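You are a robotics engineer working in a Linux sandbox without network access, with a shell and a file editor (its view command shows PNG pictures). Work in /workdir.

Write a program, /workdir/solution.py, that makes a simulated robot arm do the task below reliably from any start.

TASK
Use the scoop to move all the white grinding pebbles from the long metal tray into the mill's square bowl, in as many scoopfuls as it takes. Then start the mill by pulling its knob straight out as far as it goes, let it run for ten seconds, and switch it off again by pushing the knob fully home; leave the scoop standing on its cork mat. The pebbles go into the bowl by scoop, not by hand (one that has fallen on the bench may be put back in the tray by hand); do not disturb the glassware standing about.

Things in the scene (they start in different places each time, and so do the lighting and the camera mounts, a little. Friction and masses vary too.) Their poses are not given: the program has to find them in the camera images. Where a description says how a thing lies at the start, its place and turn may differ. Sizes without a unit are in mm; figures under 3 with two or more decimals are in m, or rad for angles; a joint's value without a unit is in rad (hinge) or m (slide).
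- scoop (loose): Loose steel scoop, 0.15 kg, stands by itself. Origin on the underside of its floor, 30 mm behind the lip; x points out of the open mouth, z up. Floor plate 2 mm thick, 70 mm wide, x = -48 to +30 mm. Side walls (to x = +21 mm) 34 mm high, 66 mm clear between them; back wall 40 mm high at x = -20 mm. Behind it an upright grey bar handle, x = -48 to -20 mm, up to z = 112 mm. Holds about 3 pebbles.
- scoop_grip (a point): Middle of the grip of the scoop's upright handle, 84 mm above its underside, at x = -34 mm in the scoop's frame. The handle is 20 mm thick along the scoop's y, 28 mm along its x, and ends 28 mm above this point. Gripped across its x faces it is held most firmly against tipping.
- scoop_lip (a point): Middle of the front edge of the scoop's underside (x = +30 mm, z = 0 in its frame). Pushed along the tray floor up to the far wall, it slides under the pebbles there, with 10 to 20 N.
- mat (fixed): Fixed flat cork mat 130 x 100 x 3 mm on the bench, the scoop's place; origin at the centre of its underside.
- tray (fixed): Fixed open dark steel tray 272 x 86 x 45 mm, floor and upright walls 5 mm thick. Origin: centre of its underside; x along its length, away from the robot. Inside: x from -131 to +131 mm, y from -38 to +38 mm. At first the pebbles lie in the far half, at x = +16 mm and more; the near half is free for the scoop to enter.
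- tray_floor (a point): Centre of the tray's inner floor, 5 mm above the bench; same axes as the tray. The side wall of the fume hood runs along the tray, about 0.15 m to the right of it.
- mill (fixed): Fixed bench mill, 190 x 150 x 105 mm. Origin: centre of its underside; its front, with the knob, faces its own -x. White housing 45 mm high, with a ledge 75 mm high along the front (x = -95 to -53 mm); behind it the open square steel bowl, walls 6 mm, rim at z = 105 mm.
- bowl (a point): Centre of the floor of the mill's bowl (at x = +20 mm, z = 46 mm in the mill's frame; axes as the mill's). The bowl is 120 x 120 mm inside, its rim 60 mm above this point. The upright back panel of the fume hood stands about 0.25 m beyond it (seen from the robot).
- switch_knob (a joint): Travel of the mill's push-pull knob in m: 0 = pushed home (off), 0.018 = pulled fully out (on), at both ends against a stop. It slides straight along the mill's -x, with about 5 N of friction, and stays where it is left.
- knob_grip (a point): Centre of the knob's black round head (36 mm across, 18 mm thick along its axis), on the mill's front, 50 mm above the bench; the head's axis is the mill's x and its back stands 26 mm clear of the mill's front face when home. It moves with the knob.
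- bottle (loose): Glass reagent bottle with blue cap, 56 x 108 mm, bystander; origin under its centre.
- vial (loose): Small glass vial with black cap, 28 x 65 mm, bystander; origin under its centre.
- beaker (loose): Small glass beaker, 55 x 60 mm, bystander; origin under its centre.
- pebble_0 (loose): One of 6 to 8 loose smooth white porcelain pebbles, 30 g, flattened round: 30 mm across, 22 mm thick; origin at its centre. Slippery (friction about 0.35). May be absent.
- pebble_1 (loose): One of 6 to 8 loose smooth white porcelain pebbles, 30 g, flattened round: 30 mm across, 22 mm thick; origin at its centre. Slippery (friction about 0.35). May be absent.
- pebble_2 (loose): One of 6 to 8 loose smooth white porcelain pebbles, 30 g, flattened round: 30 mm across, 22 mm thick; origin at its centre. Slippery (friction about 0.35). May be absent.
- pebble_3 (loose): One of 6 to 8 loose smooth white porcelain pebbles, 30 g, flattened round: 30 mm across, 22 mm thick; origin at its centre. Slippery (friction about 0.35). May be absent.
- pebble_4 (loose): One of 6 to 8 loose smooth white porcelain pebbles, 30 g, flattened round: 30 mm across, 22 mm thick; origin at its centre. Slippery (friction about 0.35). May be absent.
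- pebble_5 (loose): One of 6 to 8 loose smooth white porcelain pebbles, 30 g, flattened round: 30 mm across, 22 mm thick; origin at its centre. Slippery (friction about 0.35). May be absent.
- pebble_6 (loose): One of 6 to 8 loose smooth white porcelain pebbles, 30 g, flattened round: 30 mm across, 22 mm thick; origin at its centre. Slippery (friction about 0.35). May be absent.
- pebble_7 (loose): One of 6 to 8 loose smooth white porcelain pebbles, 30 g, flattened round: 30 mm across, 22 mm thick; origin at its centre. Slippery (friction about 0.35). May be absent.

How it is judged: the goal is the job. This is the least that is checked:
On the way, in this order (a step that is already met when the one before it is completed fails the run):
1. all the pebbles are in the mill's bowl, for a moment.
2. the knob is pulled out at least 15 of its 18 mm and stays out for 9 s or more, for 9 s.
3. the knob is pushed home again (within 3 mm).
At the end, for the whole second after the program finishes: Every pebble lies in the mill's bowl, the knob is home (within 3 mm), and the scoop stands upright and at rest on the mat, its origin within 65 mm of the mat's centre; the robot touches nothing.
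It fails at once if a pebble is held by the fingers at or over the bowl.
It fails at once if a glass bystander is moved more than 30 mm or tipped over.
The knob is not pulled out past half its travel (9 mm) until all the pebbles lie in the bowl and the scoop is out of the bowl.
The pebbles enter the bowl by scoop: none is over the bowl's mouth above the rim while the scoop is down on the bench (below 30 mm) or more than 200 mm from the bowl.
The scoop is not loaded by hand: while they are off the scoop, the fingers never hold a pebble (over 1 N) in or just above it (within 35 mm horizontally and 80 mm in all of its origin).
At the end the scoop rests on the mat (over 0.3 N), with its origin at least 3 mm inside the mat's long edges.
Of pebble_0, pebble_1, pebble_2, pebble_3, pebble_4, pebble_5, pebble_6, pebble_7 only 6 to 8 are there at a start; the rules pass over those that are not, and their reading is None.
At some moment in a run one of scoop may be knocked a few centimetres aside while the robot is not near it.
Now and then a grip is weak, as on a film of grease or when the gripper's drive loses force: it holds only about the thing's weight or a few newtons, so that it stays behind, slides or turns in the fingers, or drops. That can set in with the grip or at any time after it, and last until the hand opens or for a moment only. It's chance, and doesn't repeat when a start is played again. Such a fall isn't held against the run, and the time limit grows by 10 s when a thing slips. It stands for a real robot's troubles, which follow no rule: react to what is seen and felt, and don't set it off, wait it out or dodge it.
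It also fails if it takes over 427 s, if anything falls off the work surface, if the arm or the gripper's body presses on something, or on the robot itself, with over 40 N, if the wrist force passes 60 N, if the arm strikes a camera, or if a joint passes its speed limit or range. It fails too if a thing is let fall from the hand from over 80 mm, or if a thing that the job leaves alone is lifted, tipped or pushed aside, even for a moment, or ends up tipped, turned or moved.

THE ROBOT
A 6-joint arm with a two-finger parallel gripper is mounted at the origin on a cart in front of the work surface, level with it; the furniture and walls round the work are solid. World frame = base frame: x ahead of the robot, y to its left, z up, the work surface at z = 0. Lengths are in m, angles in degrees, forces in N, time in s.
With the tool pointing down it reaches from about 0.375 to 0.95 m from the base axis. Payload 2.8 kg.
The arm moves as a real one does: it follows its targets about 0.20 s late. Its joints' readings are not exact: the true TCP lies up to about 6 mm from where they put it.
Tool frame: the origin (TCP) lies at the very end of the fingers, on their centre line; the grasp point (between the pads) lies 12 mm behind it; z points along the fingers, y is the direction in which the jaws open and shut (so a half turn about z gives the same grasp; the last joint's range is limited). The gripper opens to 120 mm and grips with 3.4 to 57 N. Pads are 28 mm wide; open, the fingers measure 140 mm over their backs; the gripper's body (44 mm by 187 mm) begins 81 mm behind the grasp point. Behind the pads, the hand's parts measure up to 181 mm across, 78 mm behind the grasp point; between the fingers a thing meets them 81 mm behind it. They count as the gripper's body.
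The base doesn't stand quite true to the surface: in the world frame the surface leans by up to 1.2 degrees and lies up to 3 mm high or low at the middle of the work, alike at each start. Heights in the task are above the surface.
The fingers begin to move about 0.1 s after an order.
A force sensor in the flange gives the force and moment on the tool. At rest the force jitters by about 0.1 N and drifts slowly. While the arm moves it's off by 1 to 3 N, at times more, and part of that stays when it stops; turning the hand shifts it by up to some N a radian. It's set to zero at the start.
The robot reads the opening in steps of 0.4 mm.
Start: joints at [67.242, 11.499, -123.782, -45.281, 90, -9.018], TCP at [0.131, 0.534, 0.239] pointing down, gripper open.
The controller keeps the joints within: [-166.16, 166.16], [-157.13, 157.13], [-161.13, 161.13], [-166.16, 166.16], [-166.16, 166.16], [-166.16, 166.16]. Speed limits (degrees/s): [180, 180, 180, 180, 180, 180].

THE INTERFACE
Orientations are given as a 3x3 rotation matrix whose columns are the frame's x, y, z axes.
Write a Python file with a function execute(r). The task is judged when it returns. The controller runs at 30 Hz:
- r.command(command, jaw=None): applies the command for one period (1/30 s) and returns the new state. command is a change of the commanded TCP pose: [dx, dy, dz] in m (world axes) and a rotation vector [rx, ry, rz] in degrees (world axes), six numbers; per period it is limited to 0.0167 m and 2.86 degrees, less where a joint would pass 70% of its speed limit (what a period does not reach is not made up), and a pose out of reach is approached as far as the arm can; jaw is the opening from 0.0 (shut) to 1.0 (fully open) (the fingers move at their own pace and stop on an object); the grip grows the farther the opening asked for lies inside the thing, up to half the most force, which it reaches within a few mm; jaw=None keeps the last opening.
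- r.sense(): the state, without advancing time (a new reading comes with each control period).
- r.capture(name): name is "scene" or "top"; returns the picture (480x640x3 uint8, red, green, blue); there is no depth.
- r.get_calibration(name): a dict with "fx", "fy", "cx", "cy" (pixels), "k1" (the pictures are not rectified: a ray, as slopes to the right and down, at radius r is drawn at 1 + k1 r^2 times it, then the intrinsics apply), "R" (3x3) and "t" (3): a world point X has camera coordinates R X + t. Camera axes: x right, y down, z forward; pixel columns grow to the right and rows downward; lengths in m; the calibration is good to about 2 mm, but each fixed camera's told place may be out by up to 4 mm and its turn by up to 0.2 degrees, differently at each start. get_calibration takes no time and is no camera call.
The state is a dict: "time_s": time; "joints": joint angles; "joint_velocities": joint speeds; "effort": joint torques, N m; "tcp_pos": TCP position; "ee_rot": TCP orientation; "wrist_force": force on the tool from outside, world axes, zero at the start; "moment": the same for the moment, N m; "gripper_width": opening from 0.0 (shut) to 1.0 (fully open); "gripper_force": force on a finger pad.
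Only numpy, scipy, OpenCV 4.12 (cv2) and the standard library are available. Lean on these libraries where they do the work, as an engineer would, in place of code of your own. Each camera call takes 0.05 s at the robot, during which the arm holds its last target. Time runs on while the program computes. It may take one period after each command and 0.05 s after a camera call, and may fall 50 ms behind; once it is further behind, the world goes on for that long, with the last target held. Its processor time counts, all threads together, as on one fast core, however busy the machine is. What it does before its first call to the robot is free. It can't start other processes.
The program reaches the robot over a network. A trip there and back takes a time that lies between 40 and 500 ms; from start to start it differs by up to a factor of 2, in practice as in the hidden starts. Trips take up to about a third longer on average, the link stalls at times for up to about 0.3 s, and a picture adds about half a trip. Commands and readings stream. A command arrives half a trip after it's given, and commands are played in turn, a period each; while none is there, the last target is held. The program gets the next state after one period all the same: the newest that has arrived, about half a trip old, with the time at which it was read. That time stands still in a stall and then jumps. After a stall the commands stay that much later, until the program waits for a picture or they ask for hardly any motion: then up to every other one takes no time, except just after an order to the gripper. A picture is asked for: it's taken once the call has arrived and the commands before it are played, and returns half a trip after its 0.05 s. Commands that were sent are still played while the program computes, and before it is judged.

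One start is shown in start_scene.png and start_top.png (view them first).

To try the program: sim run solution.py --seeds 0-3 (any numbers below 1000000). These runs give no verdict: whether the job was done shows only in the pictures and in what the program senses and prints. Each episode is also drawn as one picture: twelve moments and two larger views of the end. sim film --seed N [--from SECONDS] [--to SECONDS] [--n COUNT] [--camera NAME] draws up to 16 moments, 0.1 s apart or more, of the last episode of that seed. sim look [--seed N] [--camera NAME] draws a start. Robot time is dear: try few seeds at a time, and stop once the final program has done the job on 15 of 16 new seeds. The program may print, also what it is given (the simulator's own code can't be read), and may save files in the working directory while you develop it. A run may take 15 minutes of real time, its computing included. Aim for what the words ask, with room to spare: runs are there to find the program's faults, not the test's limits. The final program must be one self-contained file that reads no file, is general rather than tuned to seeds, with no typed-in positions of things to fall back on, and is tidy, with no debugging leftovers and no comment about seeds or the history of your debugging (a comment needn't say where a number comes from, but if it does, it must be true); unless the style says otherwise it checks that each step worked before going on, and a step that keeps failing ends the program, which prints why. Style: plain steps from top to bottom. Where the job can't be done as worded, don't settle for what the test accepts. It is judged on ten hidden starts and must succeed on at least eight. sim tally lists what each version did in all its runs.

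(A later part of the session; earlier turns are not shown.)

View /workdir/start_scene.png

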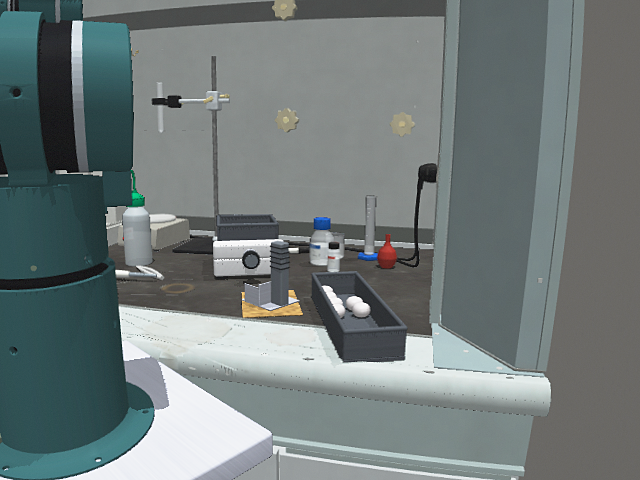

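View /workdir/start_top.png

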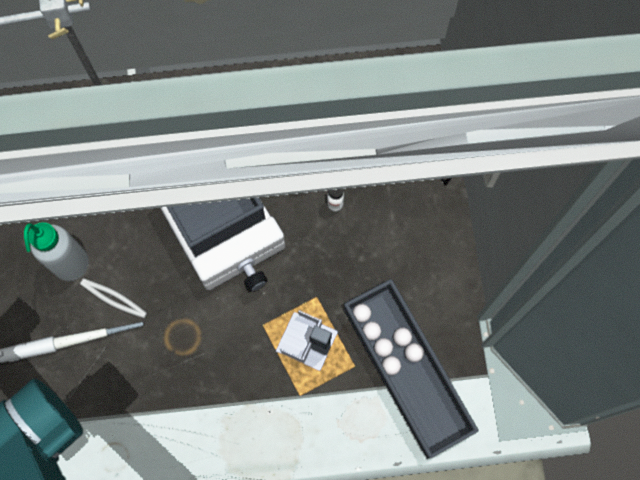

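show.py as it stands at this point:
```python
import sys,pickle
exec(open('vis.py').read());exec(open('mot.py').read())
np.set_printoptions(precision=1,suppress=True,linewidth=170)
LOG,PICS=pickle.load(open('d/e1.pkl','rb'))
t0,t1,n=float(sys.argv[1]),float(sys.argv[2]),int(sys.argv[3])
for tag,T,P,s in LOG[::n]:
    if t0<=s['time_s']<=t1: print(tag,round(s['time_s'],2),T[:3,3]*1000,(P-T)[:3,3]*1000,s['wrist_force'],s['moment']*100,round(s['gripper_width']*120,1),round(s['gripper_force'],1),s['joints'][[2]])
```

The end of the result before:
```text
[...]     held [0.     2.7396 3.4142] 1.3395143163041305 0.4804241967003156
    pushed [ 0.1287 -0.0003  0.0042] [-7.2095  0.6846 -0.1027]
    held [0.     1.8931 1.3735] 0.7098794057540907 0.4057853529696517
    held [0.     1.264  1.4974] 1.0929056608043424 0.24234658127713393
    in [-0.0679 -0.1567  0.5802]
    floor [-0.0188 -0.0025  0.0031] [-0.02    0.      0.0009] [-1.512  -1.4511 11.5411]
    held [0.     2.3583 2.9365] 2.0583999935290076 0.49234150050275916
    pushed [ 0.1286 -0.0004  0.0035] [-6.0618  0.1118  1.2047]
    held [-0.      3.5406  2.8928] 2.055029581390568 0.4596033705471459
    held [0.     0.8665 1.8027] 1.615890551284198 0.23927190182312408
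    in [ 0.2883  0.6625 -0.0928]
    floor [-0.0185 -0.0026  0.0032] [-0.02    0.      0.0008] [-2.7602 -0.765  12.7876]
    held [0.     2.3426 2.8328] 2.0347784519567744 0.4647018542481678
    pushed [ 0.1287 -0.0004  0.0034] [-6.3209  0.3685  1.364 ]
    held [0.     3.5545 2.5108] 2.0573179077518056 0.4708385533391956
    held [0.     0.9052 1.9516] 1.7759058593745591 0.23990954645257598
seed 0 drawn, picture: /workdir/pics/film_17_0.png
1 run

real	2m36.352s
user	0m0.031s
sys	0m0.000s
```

```bash
cd /workdir; python3 show.py 21 44 5; python3 -c "
import pickle,cv2,numpy as np
L,P=pickle.load(open('d/e1.pkl','rb'))
t=[p[1][150:420,140:500] for p in P if p[0]=='top'][2:]
s=[cv2.resize(p[1][150:330,190:430],None,fx=1.5,fy=1.5) for p in P if p[0]=='scene'][4:]
cv2.imwrite('a.png',np.vstack([np.hstack(t[:4]),np.hstack(t[4:8]),np.hstack(s[:4]),np.hstack(s[4:8])])[...,::-1])"
```

View /workdir/a.png

```text
down0 21.02 [479.6 -23.9  99. ] [ 0.1 -0.1  3.8] [ 3.1 -5.8 -0.8] [-18.7 -10.   -4.7] 28.0 28.4 [-140.7]
down0 21.2 [479.6 -23.9  98. ] [ 0.  -0.1  3.3] [ 3.  -6.  -0.3] [-19.2  -8.9  -5.2] 28.0 28.4 [-140.7]
down0 21.37 [479.6 -23.9  95.4] [ 0.  -0.1  4.6] [ 3.  -5.8 -0.2] [-17.4 -10.2  -5.2] 28.0 28.4 [-140.7]
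down0 21.53 [479.6 -23.9  91.3] [ 0.  -0.1  7.6] [ 3.1 -5.4 -1.2] [-17.1  -9.6  -4.7] 28.0 28.4 [-140.7]
down0 21.69 [479.6 -23.9  86.2] [ 0.2 -0.1 11.5] [ 3.1 -5.9 -1. ] [-17.7  -9.1  -6. ] 28.0 28.4 [-140.7]
down0 21.88 [479.6 -23.9  81.1] [ 0.1 -0.1 13.4] [ 3.  -6.9 -0.8] [-20.2  -9.3  -5.9] 28.0 28.4 [-140.7]
down0 22.02 [479.6 -23.9  76.7] [ 0.1  0.  14.1] [ 3.6 -6.  -1.1] [-18.2 -10.9  -6.1] 28.0 28.4 [-140.7]
down0 22.15 [479.6 -23.9  73.7] [ 0.   0.1 13.1] [ 3.3 -6.  -1.3] [-18.7 -11.5  -6.1] 28.0 28.4 [-140.7]
down0 22.36 [479.6 -23.9  72.7] [-0.3  0.1  7.8] [ 3.1 -5.3 -0.4] [-17.6 -11.7  -5.8] 28.0 28.4 [-140.7]
down0 22.53 [479.6 -23.9  72.7] [-0.6  0.2  4.3] [ 3.6 -6.1 -1.1] [-19.3 -11.4  -6.1] 28.0 28.4 [-140.7]
down0 22.69 [479.6 -23.9  72.7] [-0.4  0.1  3. ] [ 3.3 -6.4 -1.1] [-20.3  -9.9  -5.1] 28.0 28.4 [-140.7]
down0 22.86 [479.6 -23.9  72.7] [-0.8  0.2  0.6] [ 3.7 -5.5 -1. ] [-16.7 -10.4  -5.6] 28.0 28.4 [-140.7]
down0 23.02 [479.6 -23.9  72.7] [-0.9  0.2 -0.2] [ 3.4 -6.4 -0.5] [-20.5 -11.5  -5.7] 28.0 28.4 [-140.7]
down0 23.18 [479.6 -23.9  72.7] [-0.8  0.2 -0.2] [ 3.1 -6.7 -0.6] [-20.  -10.8  -5.9] 28.0 28.4 [-140.7]
down0 23.37 [479.6 -23.9  72.7] [-0.8  0.2 -0.3] [ 3.4 -6.4 -0.3] [-19.7  -9.6  -6.4] 28.0 28.4 [-140.7]
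down0 23.52 [479.6 -23.9  72.7] [-0.8  0.2 -0.3] [ 3.2 -6.4 -0.4] [-19.6 -10.2  -6.7] 28.0 28.4 [-140.7]
down0 23.68 [479.6 -23.9  72.7] [-0.8  0.2 -0.3] [ 3.3 -6.5 -0.3] [-19.3 -10.8  -6.3] 28.0 28.4 [-140.7]
down0 23.87 [479.6 -23.9  72.3] [0.  0.  0.4] [ 3.2 -6.1 -1.2] [-19.4 -11.5  -6.4] 28.0 28.4 [-140.6]
down0 24.04 [479.6 -23.9  71.6] [-0.  0.  1.] [ 3.2 -6.1 -1.9] [-19.5 -10.   -6.5] 28.0 28.4 [-140.6]
down0 24.06 [479.6 -23.9  71. ] [-0.   0.   1.7] [ 3.4 -6.3 -2. ] [-19.6 -11.2  -6.9] 28.0 28.4 [-140.6]
down0 24.36 [479.6 -23.9  70.3] [-0.1  0.1  1.8] [ 3.6 -6.5 -1.2] [-19.8 -12.4  -7.5] 28.0 28.4 [-140.6]
down0 24.54 [479.6 -23.9  69.6] [-0.1  0.1  2.2] [ 3.3 -6.5 -0.9] [-20.4  -9.5  -6.7] 28.0 28.4 [-140.6]
down0 24.71 [479.6 -23.9  69. ] [-0.1  0.1  2.5] [ 2.7 -6.3 -0.8] [-19.6  -7.8  -5.1] 28.0 28.4 [-140.6]
down0 24.87 [479.6 -23.9  68.3] [ 0.5 -0.1  2.8] [ 3.  -6.4 -1.1] [-20.7  -9.6  -5.8] 28.0 28.4 [-140.5]
down0 25.03 [479.6 -23.9  67.6] [ 0.3 -0.   2.7] [ 3.5 -6.3 -1.2] [-21.  -10.2  -5.9] 28.0 28.4 [-140.5]
down0 25.18 [479.6 -23.9  67. ] [ 0.2 -0.   2.7] [ 3.2 -6.3 -1.6] [-19.3  -9.6  -5.5] 28.0 28.4 [-140.5]
down0 25.37 [479.6 -23.9  66.3] [0.1 0.  2.6] [ 3.2 -6.2 -1.1] [-19.7 -10.4  -6.3] 28.0 28.4 [-140.5]
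down0 25.52 [479.6 -23.9  65.6] [0.  0.  2.7] [ 3.3 -6.1 -0.9] [-19.   -9.9  -6.4] 28.0 28.4 [-140.5]
down0 25.7 [479.6 -23.9  65. ] [-0.   0.1  2.6] [ 3.2 -6.6 -0.1] [-19.6 -11.4  -5.9] 28.0 28.4 [-140.5]
down0 25.87 [479.6 -23.9  64.3] [-0.1  0.1  2.6] [ 3.  -6.2 -0.4] [-18.9 -10.   -5.8] 28.0 28.4 [-140.5]
down0 26.04 [479.6 -23.9  63.6] [-0.2  0.1  2.5] [ 3.4 -6.3  0.3] [-18.6 -11.9  -6.4] 28.0 28.4 [-140.5]
down0 26.18 [479.6 -23.9  63. ] [ 0.2 -0.   2.8] [ 3.4 -6.4 -0.9] [-19.8 -12.8  -6.1] 28.0 28.4 [-140.5]
down0 26.36 [479.6 -23.9  62.3] [ 0.3 -0.   2.7] [ 3.1 -6.7 -1.4] [-21.   -9.8  -6.8] 28.0 28.4 [-140.5]
down0 26.54 [479.6 -23.9  61.6] [0.1 0.  2.6] [ 3.  -6.4 -1. ] [-21.3  -7.7  -5.8] 28.0 28.4 [-140.5]
down0 26.69 [479.6 -23.9  61. ] [0.  0.  2.6] [ 2.9 -6.4 -1.3] [-21.2  -7.9  -6.8] 28.0 28.4 [-140.5]
down0 26.87 [479.6 -23.9  60.3] [-0.1  0.1  2.6] [ 2.7 -7.  -1.3] [-21.8  -9.6  -6. ] 28.0 28.4 [-140.5]
down0 26.92 [479.6 -23.9  59.6] [-0.   0.   3.1] [ 3.  -6.9 -0.5] [-18.8  -5.2  -6. ] 28.0 28.4 [-140.5]
down0 27.18 [479.6 -23.9  59.1] [1.  0.1 3.3] [ 2.7 -6.3  4.2] [ 8.4 10.7 -0.8] 28.0 28.4 [-140.4]
down0 27.36 [479.6 -23.9  59.1] [ 1.4 -0.1  2.9] [ 2.6 -7.   6.3] [ 8.3 10.4 -2.5] 28.0 28.4 [-140.4]
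down0 27.52 [479.6 -23.9  59.1] [ 1.8 -0.2  2.6] [ 2.5 -6.8  8.5] [12.4 12.7 -1.3] 28.0 28.5 [-140.3]
down0 27.71 [479.6 -23.9  59.1] [ 2.2 -0.2  2.2] [ 0.8 -7.  11.3] [20.  33.7 -7.1] 28.0 28.6 [-140.3]
down0 27.87 [479.6 -23.9  59.1] [ 2.3 -0.3  2.1] [-0.8 -7.4 13.2] [26.3 57.1 -9. ] 28.0 28.6 [-140.3]
down0 28.04 [479.6 -23.9  59.1] [ 2.3 -0.3  2.1] [-0.8 -7.3 13.4] [24.5 57.5 -9.8] 28.0 28.6 [-140.3]
down0 28.17 [479.6 -23.9  59.1] [ 2.3 -0.3  2.1] [-0.8 -7.  13.6] [25.1 59.2 -8.8] 28.0 28.6 [-140.3]
down0 28.35 [479.6 -23.9  59.1] [ 2.3 -0.3  2. ] [-1.1 -7.4 13.3] [24.8 60.2 -8.7] 28.0 28.6 [-140.3]
down0 28.42 [479.6 -23.9  59.2] [ 2.3 -0.3  1.9] [-1.3 -6.9 13.7] [25.  59.9 -8.4] 28.0 28.6 [-140.3]
down0 28.68 [479.6 -23.9  59.5] [ 2.3 -0.3  1.6] [-0.9 -7.2 13.5] [25.2 60.4 -7.8] 28.0 28.6 [-140.3]
down0 28.85 [479.6 -23.9  59.8] [ 2.3 -0.3  1.3] [-0.7 -7.1 13.3] [24.9 59.8 -8.5] 28.0 28.6 [-140.3]
down0 29.03 [479.6 -23.9  60.1] [ 2.3 -0.3  1. ] [-0.9 -7.3 13.4] [25.3 60.5 -9.2] 28.0 28.6 [-140.3]
down0 29.21 [479.6 -23.9  60.4] [ 2.3 -0.3  0.7] [-0.8 -7.  13.3] [ 25.6  60.  -10.1] 28.0 28.6 [-140.3]
down0 29.37 [479.6 -23.9  60.7] [ 2.3 -0.3  0.4] [-0.9 -7.2 13.5] [25.4 60.5 -8.6] 28.0 28.6 [-140.3]
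down0 29.53 [479.6 -23.9  61. ] [ 2.3 -0.3  0.1] [-1.1 -7.1 13.2] [24.4 60.6 -8. ] 28.0 28.6 [-140.3]
down0 29.7 [479.6 -23.9  61.3] [ 2.3 -0.3 -0.1] [-0.8 -7.2 13.1] [24.6 60.3 -8.4] 28.0 28.6 [-140.3]
down0 29.87 [479.6 -23.9  61.6] [ 2.3 -0.3 -0.5] [-1.  -7.2 13.4] [25.5 60.4 -9.6] 28.0 28.6 [-140.3]
down0 30.03 [479.6 -23.9  61.9] [ 2.3 -0.3 -0.8] [-1.1 -7.2 13.4] [24.1 60.2 -9.4] 28.0 28.6 [-140.3]
down0 30.15 [479.6 -23.9  62.2] [ 2.3 -0.3 -1.1] [-1.1 -7.4 13.4] [25.2 59.8 -9.3] 28.0 28.6 [-140.3]
down0 30.37 [479.6 -23.9  62.5] [ 2.3 -0.3 -1.4] [-1.  -7.2 13.7] [24.4 61.2 -9.7] 28.0 28.6 [-140.3]
push0 31.17 [480.2 -22.7  62.7] [-0.2 -1.6 -0.9] [ 3.7 -6.3 -0.7] [-18.8 -13.5  -5.7] 28.0 28.5 [-140.3]
push0 31.33 [481.7 -19.8  62.7] [-1.4 -4.6 -0.2] [ 3.9 -6.2 -1.1] [-20.8 -12.4  -7.4] 28.0 28.5 [-140.3]
push0 31.5 [483.3 -16.8  62.7] [-2.8 -7.6  0.2] [ 3.6 -6.1 -1.4] [-19.6 -11.2  -5.8] 28.0 28.5 [-140.3]
push0 31.67 [484.8 -13.8  62.7] [-4.8 -8.6 -0.3] [ 3.8 -6.4 -1.2] [-20.4 -12.   -6.7] 28.0 28.5 [-140.3]
push0 31.82 [486.3 -10.9  62.7] [-6.9 -8.6 -0.8] [ 3.6 -6.6  0.1] [-21.  -14.3  -6.9] 28.0 28.5 [-140.3]
push0 32.0 [487.8  -7.9  62.7] [-5.5 -8.5 -0.3] [ 3.3 -6.  -1.4] [-19.2 -11.7  -4.8] 28.0 28.5 [-140.]
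push0 32.15 [489.4  -4.9  62.7] [-5.2 -9.4 -0. ] [ 3.1 -6.7 -0.9] [-20.7 -10.3  -6.4] 28.0 28.5 [-139.7]
push0 32.33 [490.9  -2.   62.7] [ -5.7 -10.8   0.1] [ 2.6 -6.6 -1.4] [-21.2  -8.   -5. ] 28.0 28.5 [-139.6]
push0 32.49 [492.4   1.   62.7] [ -5.6 -11.1   0.3] [ 2.8 -6.  -1.7] [-22.   -6.6  -5.3] 28.0 28.5 [-139.4]
push0 32.65 [493.9   4.   62.7] [ -5.6 -11.3   0.4] [ 3.3 -7.5 -0.7] [-22.7 -10.1  -6.3] 28.0 28.5 [-139.1]
push0 32.83 [495.4   6.9  62.7] [ -5.4 -11.1   0.5] [ 2.7 -6.7 -0.8] [-20.2  -6.5  -5.2] 28.0 28.5 [-138.9]
push0 32.99 [497.    9.9  62.7] [ -5.4 -11.2   0.6] [ 3.  -6.7 -1. ] [-23.1  -5.7  -6.1] 28.0 28.5 [-138.6]
push0 33.17 [498.5  12.9  62.7] [ -5.2 -10.9   0.8] [ 3.8 -6.8 -1. ] [-24.8  -7.9  -6.9] 28.0 28.5 [-138.4]
push0 33.33 [500.   15.8  62.7] [ -5.2 -11.2   0.9] [ 3.5 -6.4 -1.6] [-26.9  -7.   -6.5] 28.0 28.5 [-138.1]
push0 33.5 [501.5  18.8  62.7] [ -5.1 -11.2   1.1] [ 2.8 -6.2 -1.7] [-30.   -2.5  -6.5] 28.0 28.5 [-137.9]
push0 33.67 [503.1  21.8  62.7] [ -5.3 -11.2   0.7] [ 3.3 -7.7 -1.5] [-42.9  -0.7  -7.6] 28.0 28.5 [-137.6]
push0 33.83 [504.6  24.7  62.7] [ -5.5 -11.    0.2] [ 3.7 -7.2 -1.3] [-35.2  -4.3  -6.7] 28.0 28.5 [-137.3]
push0 34.0 [506.1  27.7  62.7] [ -5.6 -11.    0. ] [ 3.5 -7.4 -1.7] [-33.1  -4.4  -7.7] 28.0 28.5 [-137.1]
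push0 34.17 [507.6  30.6  62.7] [ -5.7 -11.   -0. ] [ 2.8 -7.2 -2. ] [-36.9  -3.1  -7.8] 28.0 28.5 [-136.8]
push0 34.3 [509.2  33.6  62.7] [ -5.9 -11.4   0. ] [ 3.2 -6.7 -1.9] [-27.9  -6.3  -6.6] 28.0 28.5 [-136.6]
push0 34.5 [510.7  36.6  62.7] [ -5.6 -10.8   0. ] [ 3.2 -6.7 -1.1] [-28.   -6.9  -6.4] 28.0 28.5 [-136.3]
push0 34.67 [512.2  39.5  62.7] [ -5.6 -10.8   0. ] [ 3.3 -5.8 -0.7] [-24.   -6.2  -5.9] 28.0 28.5 [-136.]
push0 34.83 [513.7  42.5  62.7] [ -5.6 -10.8  -0. ] [ 3.2 -6.6 -1.4] [-27.6  -5.9  -5.4] 28.0 28.5 [-135.7]
push0 35.0 [515.3  45.5  62.7] [ -5.6 -10.8  -0. ] [ 3.1 -6.4 -2.5] [-24.7  -6.4  -6.1] 28.0 28.5 [-135.4]
push0 35.15 [516.8  48.4  62.7] [ -5.9 -11.2  -0.1] [ 3.2 -7.3 -2.8] [-32.7  -3.5  -7. ] 28.0 28.5 [-135.2]
push0 35.33 [518.3  51.4  62.7] [ -5.9 -11.1  -0.2] [ 2.6 -7.2 -2.1] [-39.4  -1.   -5.5] 28.0 28.5 [-134.9]
push0 35.49 [519.8  54.4  62.7] [ -5.7 -11.1   0. ] [ 3.2 -7.5 -2.4] [-36.3  -2.7  -7.3] 28.0 28.5 [-134.6]
push0 35.66 [521.4  57.3  62.7] [ -5.8 -11.2  -0.1] [ 3.4 -7.2 -2.8] [-44.7  -0.4  -6.8] 28.0 28.5 [-134.3]
push0 35.84 [522.9  60.3  62.7] [ -5.5 -10.8  -0. ] [ 2.2 -7.  -2.4] [-41.9   2.8  -6.8] 28.0 28.5 [-134.]
push0 35.98 [524.4  63.3  62.7] [ -5.8 -11.3  -0. ] [ 3.3 -7.1 -1.7] [-40.3  -1.   -7.3] 28.0 28.5 [-133.7]
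push0 36.17 [525.9  66.2  62.7] [ -6.  -12.2  -0.2] [ 2.4 -9.9 -1.5] [-110.6   28.4   -2.7] 28.0 28.5 [-133.4]
push0 36.33 [527.5  69.2  62.7] [ -5.  -11.5   0.4] [ 3.1 -8.2 -2.1] [-62.1 -12.7 -11.5] 28.0 28.5 [-133.]
push0 36.48 [529.   72.1  62.7] [ -5.3 -12.    0.3] [ 4.2 -8.6 -2.3] [-78.6 -27.8 -17.5] 28.0 28.5 [-132.8]
push0 36.67 [530.5  75.1  62.7] [ -5.2 -13.    0.4] [  3.4 -11.8  -2.1] [-160.1  -27.2  -24.7] 28.0 28.5 [-132.4]
push0 36.83 [532.   78.1  62.7] [ -6.1 -14.1  -0.3] [  4.1 -13.7  -2.5] [-225.3  -20.7  -29.1] 28.0 28.5 [-132.2]
push0 37.01 [533.5  81.   62.7] [ -6.1 -10.9  -0.5] [ 4.5 -5.3 -2.8] [-53.  -24.6 -13.2] 28.0 28.5 [-131.9]
push0 37.17 [535.1  84.   62.7] [ -7.  -12.9  -0.8] [  0.2 -14.6  -0.8] [-221.5   70.1    4.6] 28.0 28.5 [-131.6]
push0 37.33 [536.6  87.   62.7] [ -7.9 -15.1  -1. ] [ -5.4 -20.    5.5] [-327.6  195.5   30.5] 28.0 28.5 [-131.4]
push0 37.5 [536.6  87.   62.7] [ -6.6 -14.6  -0.6] [ -9.6 -24.9  12. ] [-418.9  292.6   49.3] 28.0 28.5 [-131.1]
push0 37.67 [536.6  87.   62.7] [ -4.5 -14.    0. ] [-12.8 -28.9  16.7] [-516.7  347.8   49.7] 28.0 28.6 [-130.8]
push0 37.83 [536.6  87.   62.7] [ -3.4 -13.8   0.4] [-18.9 -32.5  24.6] [-613.   483.6   29.3] 28.4 28.6 [-130.6]
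push0 37.98 [536.6  87.   62.7] [ -3.1 -13.6   0.4] [-22.5 -35.1  28.2] [-663.3  557.3   14.2] 28.4 28.6 [-130.5]
push0 38.17 [536.6  87.   62.7] [ -3.  -13.6   0.5] [-23.6 -35.8  29.4] [-677.3  580.2    8.7] 28.4 28.5 [-130.4]
push0 38.32 [536.6  87.   62.7] [ -3.  -13.6   0.5] [-23.4 -35.4  29.6] [-676.7  578.3   10.1] 28.4 28.5 [-130.4]
push0 38.51 [536.6  87.   62.7] [ -2.9 -13.6   0.5] [-23.6 -35.8  29.6] [-678.2  579.3    9.8] 28.4 28.5 [-130.4]
lift0 39.1 [536.6  86.9  62.7] [ -2.9 -13.5   0.5] [-23.4 -35.6  29.9] [-677.7  578.8   10.7] 28.4 28.5 [-130.4]
lift0 39.26 [535.9  85.6  63.1] [ -2.3 -12.2   0.1] [-23.2 -35.4  29.5] [-676.6  579.2   10.6] 28.4 28.5 [-130.4]
lift0 39.42 [534.5  82.8  63.9] [-0.8 -9.4 -0.7] [-23.4 -35.6  29.7] [-676.9  579.5   10.4] 28.4 28.5 [-130.4]
lift0 39.6 [532.6  79.3  64.7] [ 1.1 -5.9 -1.6] [-24.4 -35.7  31.4] [-688.   600.9    4. ] 28.4 28.5 [-130.4]
lift0 39.73 [530.9  75.8  65.4] [ 2.9 -2.3 -2.5] [-21.9 -36.6  24.6] [-718.8  574.6   -1.5] 28.4 28.8 [-130.8]
lift0 39.92 [529.5  73.2  65.8] [ 3.  -0.1 -4.2] [ -6.6 -30.3   2.5] [-628.1  271.7   29.4] 29.2 29.1 [-132.]
lift0 40.09 [528.7  71.7  66. ] [ 1.1  0.1 -5.3] [ -6.1 -26.3  -2.3] [-546.4  228.9   18.4] 29.5 29.0 [-133.6]
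lift0 40.27 [528.6  71.4  66.6] [ 2.4  5.2 -3.2] [ -0.  -11.3  -2.1] [-199.4   94.1  -16.3] 28.0 28.3 [-135.]
lift0 40.44 [528.4  71.1  73.1] [ 2.6  5.7 -8.1] [ 1.8 -6.7 -2.4] [-94.7  41.2  -5.3] 28.0 28.2 [-136.]
lift0 40.59 [528.1  70.4  86. ] [  2.    4.2 -20.2] [ 3.7 -5.8 -2.7] [-60.4  12.7 -10.6] 28.0 28.2 [-136.6]
lift0 40.77 [527.6  69.5 103.8] [  0.6   3.2 -38. ] [ 3.4 -5.7 -3.4] [-63.9   9.9 -13.8] 28.0 28.2 [-137.]
lift0 40.92 [527.1  68.4 124.4] [  1.6   3.1 -50.9] [ 3.7 -6.2 -2.7] [-62.2  12.3 -12.1] 28.0 28.2 [-137.3]
lift0 41.09 [526.5  67.4 145.2] [  1.8   3.1 -56.8] [ 3.4 -6.9 -2.1] [-63.6  12.4 -12.1] 28.0 28.2 [-137.7]
lift0 41.26 [526.   66.4 163.7] [  1.9   3.  -57.3] [ 3.7 -6.1 -2.1] [-60.5  13.6 -11.2] 28.0 28.2 [-138.]
lift0 41.42 [525.7  65.7 177.8] [  1.7   2.7 -52. ] [ 4.2 -5.9 -3.3] [-59.7  11.9 -11.6] 28.0 28.2 [-138.2]
lift0 41.6 [525.5  65.3 185.7] [  0.3   2.3 -38. ] [ 4.  -5.9 -2.5] [-60.3  10.6 -12.1] 28.0 28.2 [-138.2]
lift0 41.77 [525.4  65.2 187. ] [ -2.8   1.8 -23.2] [ 2.9 -5.7 -2.6] [-63.2  13.2 -11. ] 28.0 28.2 [-138.2]
lift0 41.91 [525.4  65.2 187. ] [ -4.2   1.4 -12.6] [ 3.  -6.5 -2.4] [-61.   17.3 -10.9] 28.0 28.2 [-138.1]
lift0 42.09 [525.4  65.2 187. ] [-1.4  0.4 -2.9] [ 3.9 -6.3 -2.8] [-62.3  10.8 -11.7] 28.0 28.2 [-137.5]
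lift0 42.24 [525.4  65.2 187. ] [-1.   0.2 -1.2] [ 3.8 -6.1 -3. ] [-62.9  12.3 -11.5] 28.0 28.2 [-137.3]
pour0 43.32 [525.2  67.2 187. ] [ 0.2 -1.9  0. ] [ 3.4 -6.  -2.5] [-61.   12.4 -11.5] 28.0 28.2 [-137.2]
pour0 43.49 [524.5  74.9 187. ] [ 1.  -9.7 -0. ] [ 3.6 -6.1 -2.6] [-61.2  12.2 -12.1] 28.0 28.2 [-137.2]
pour0 43.63 [523.2  88.2 187.1] [  2.2 -23.   -0.1] [ 3.4 -6.2 -2.5] [-61.4  14.6 -10.7] 28.0 28.2 [-137.2]
pour0 43.81 [521.4 106.4 187.2] [  3.8 -39.4  -0.1] [ 3.5 -6.8 -2.6] [-65.4  11.9 -12.7] 28.0 28.2 [-137.2]
pour0 43.88 [519.3 128.8 187.3] [  6.2 -58.4   0.5] [ 3.7 -7.5 -3.2] [-68.2  19.3 -11.1] 28.0 28.2 [-137.2]
```

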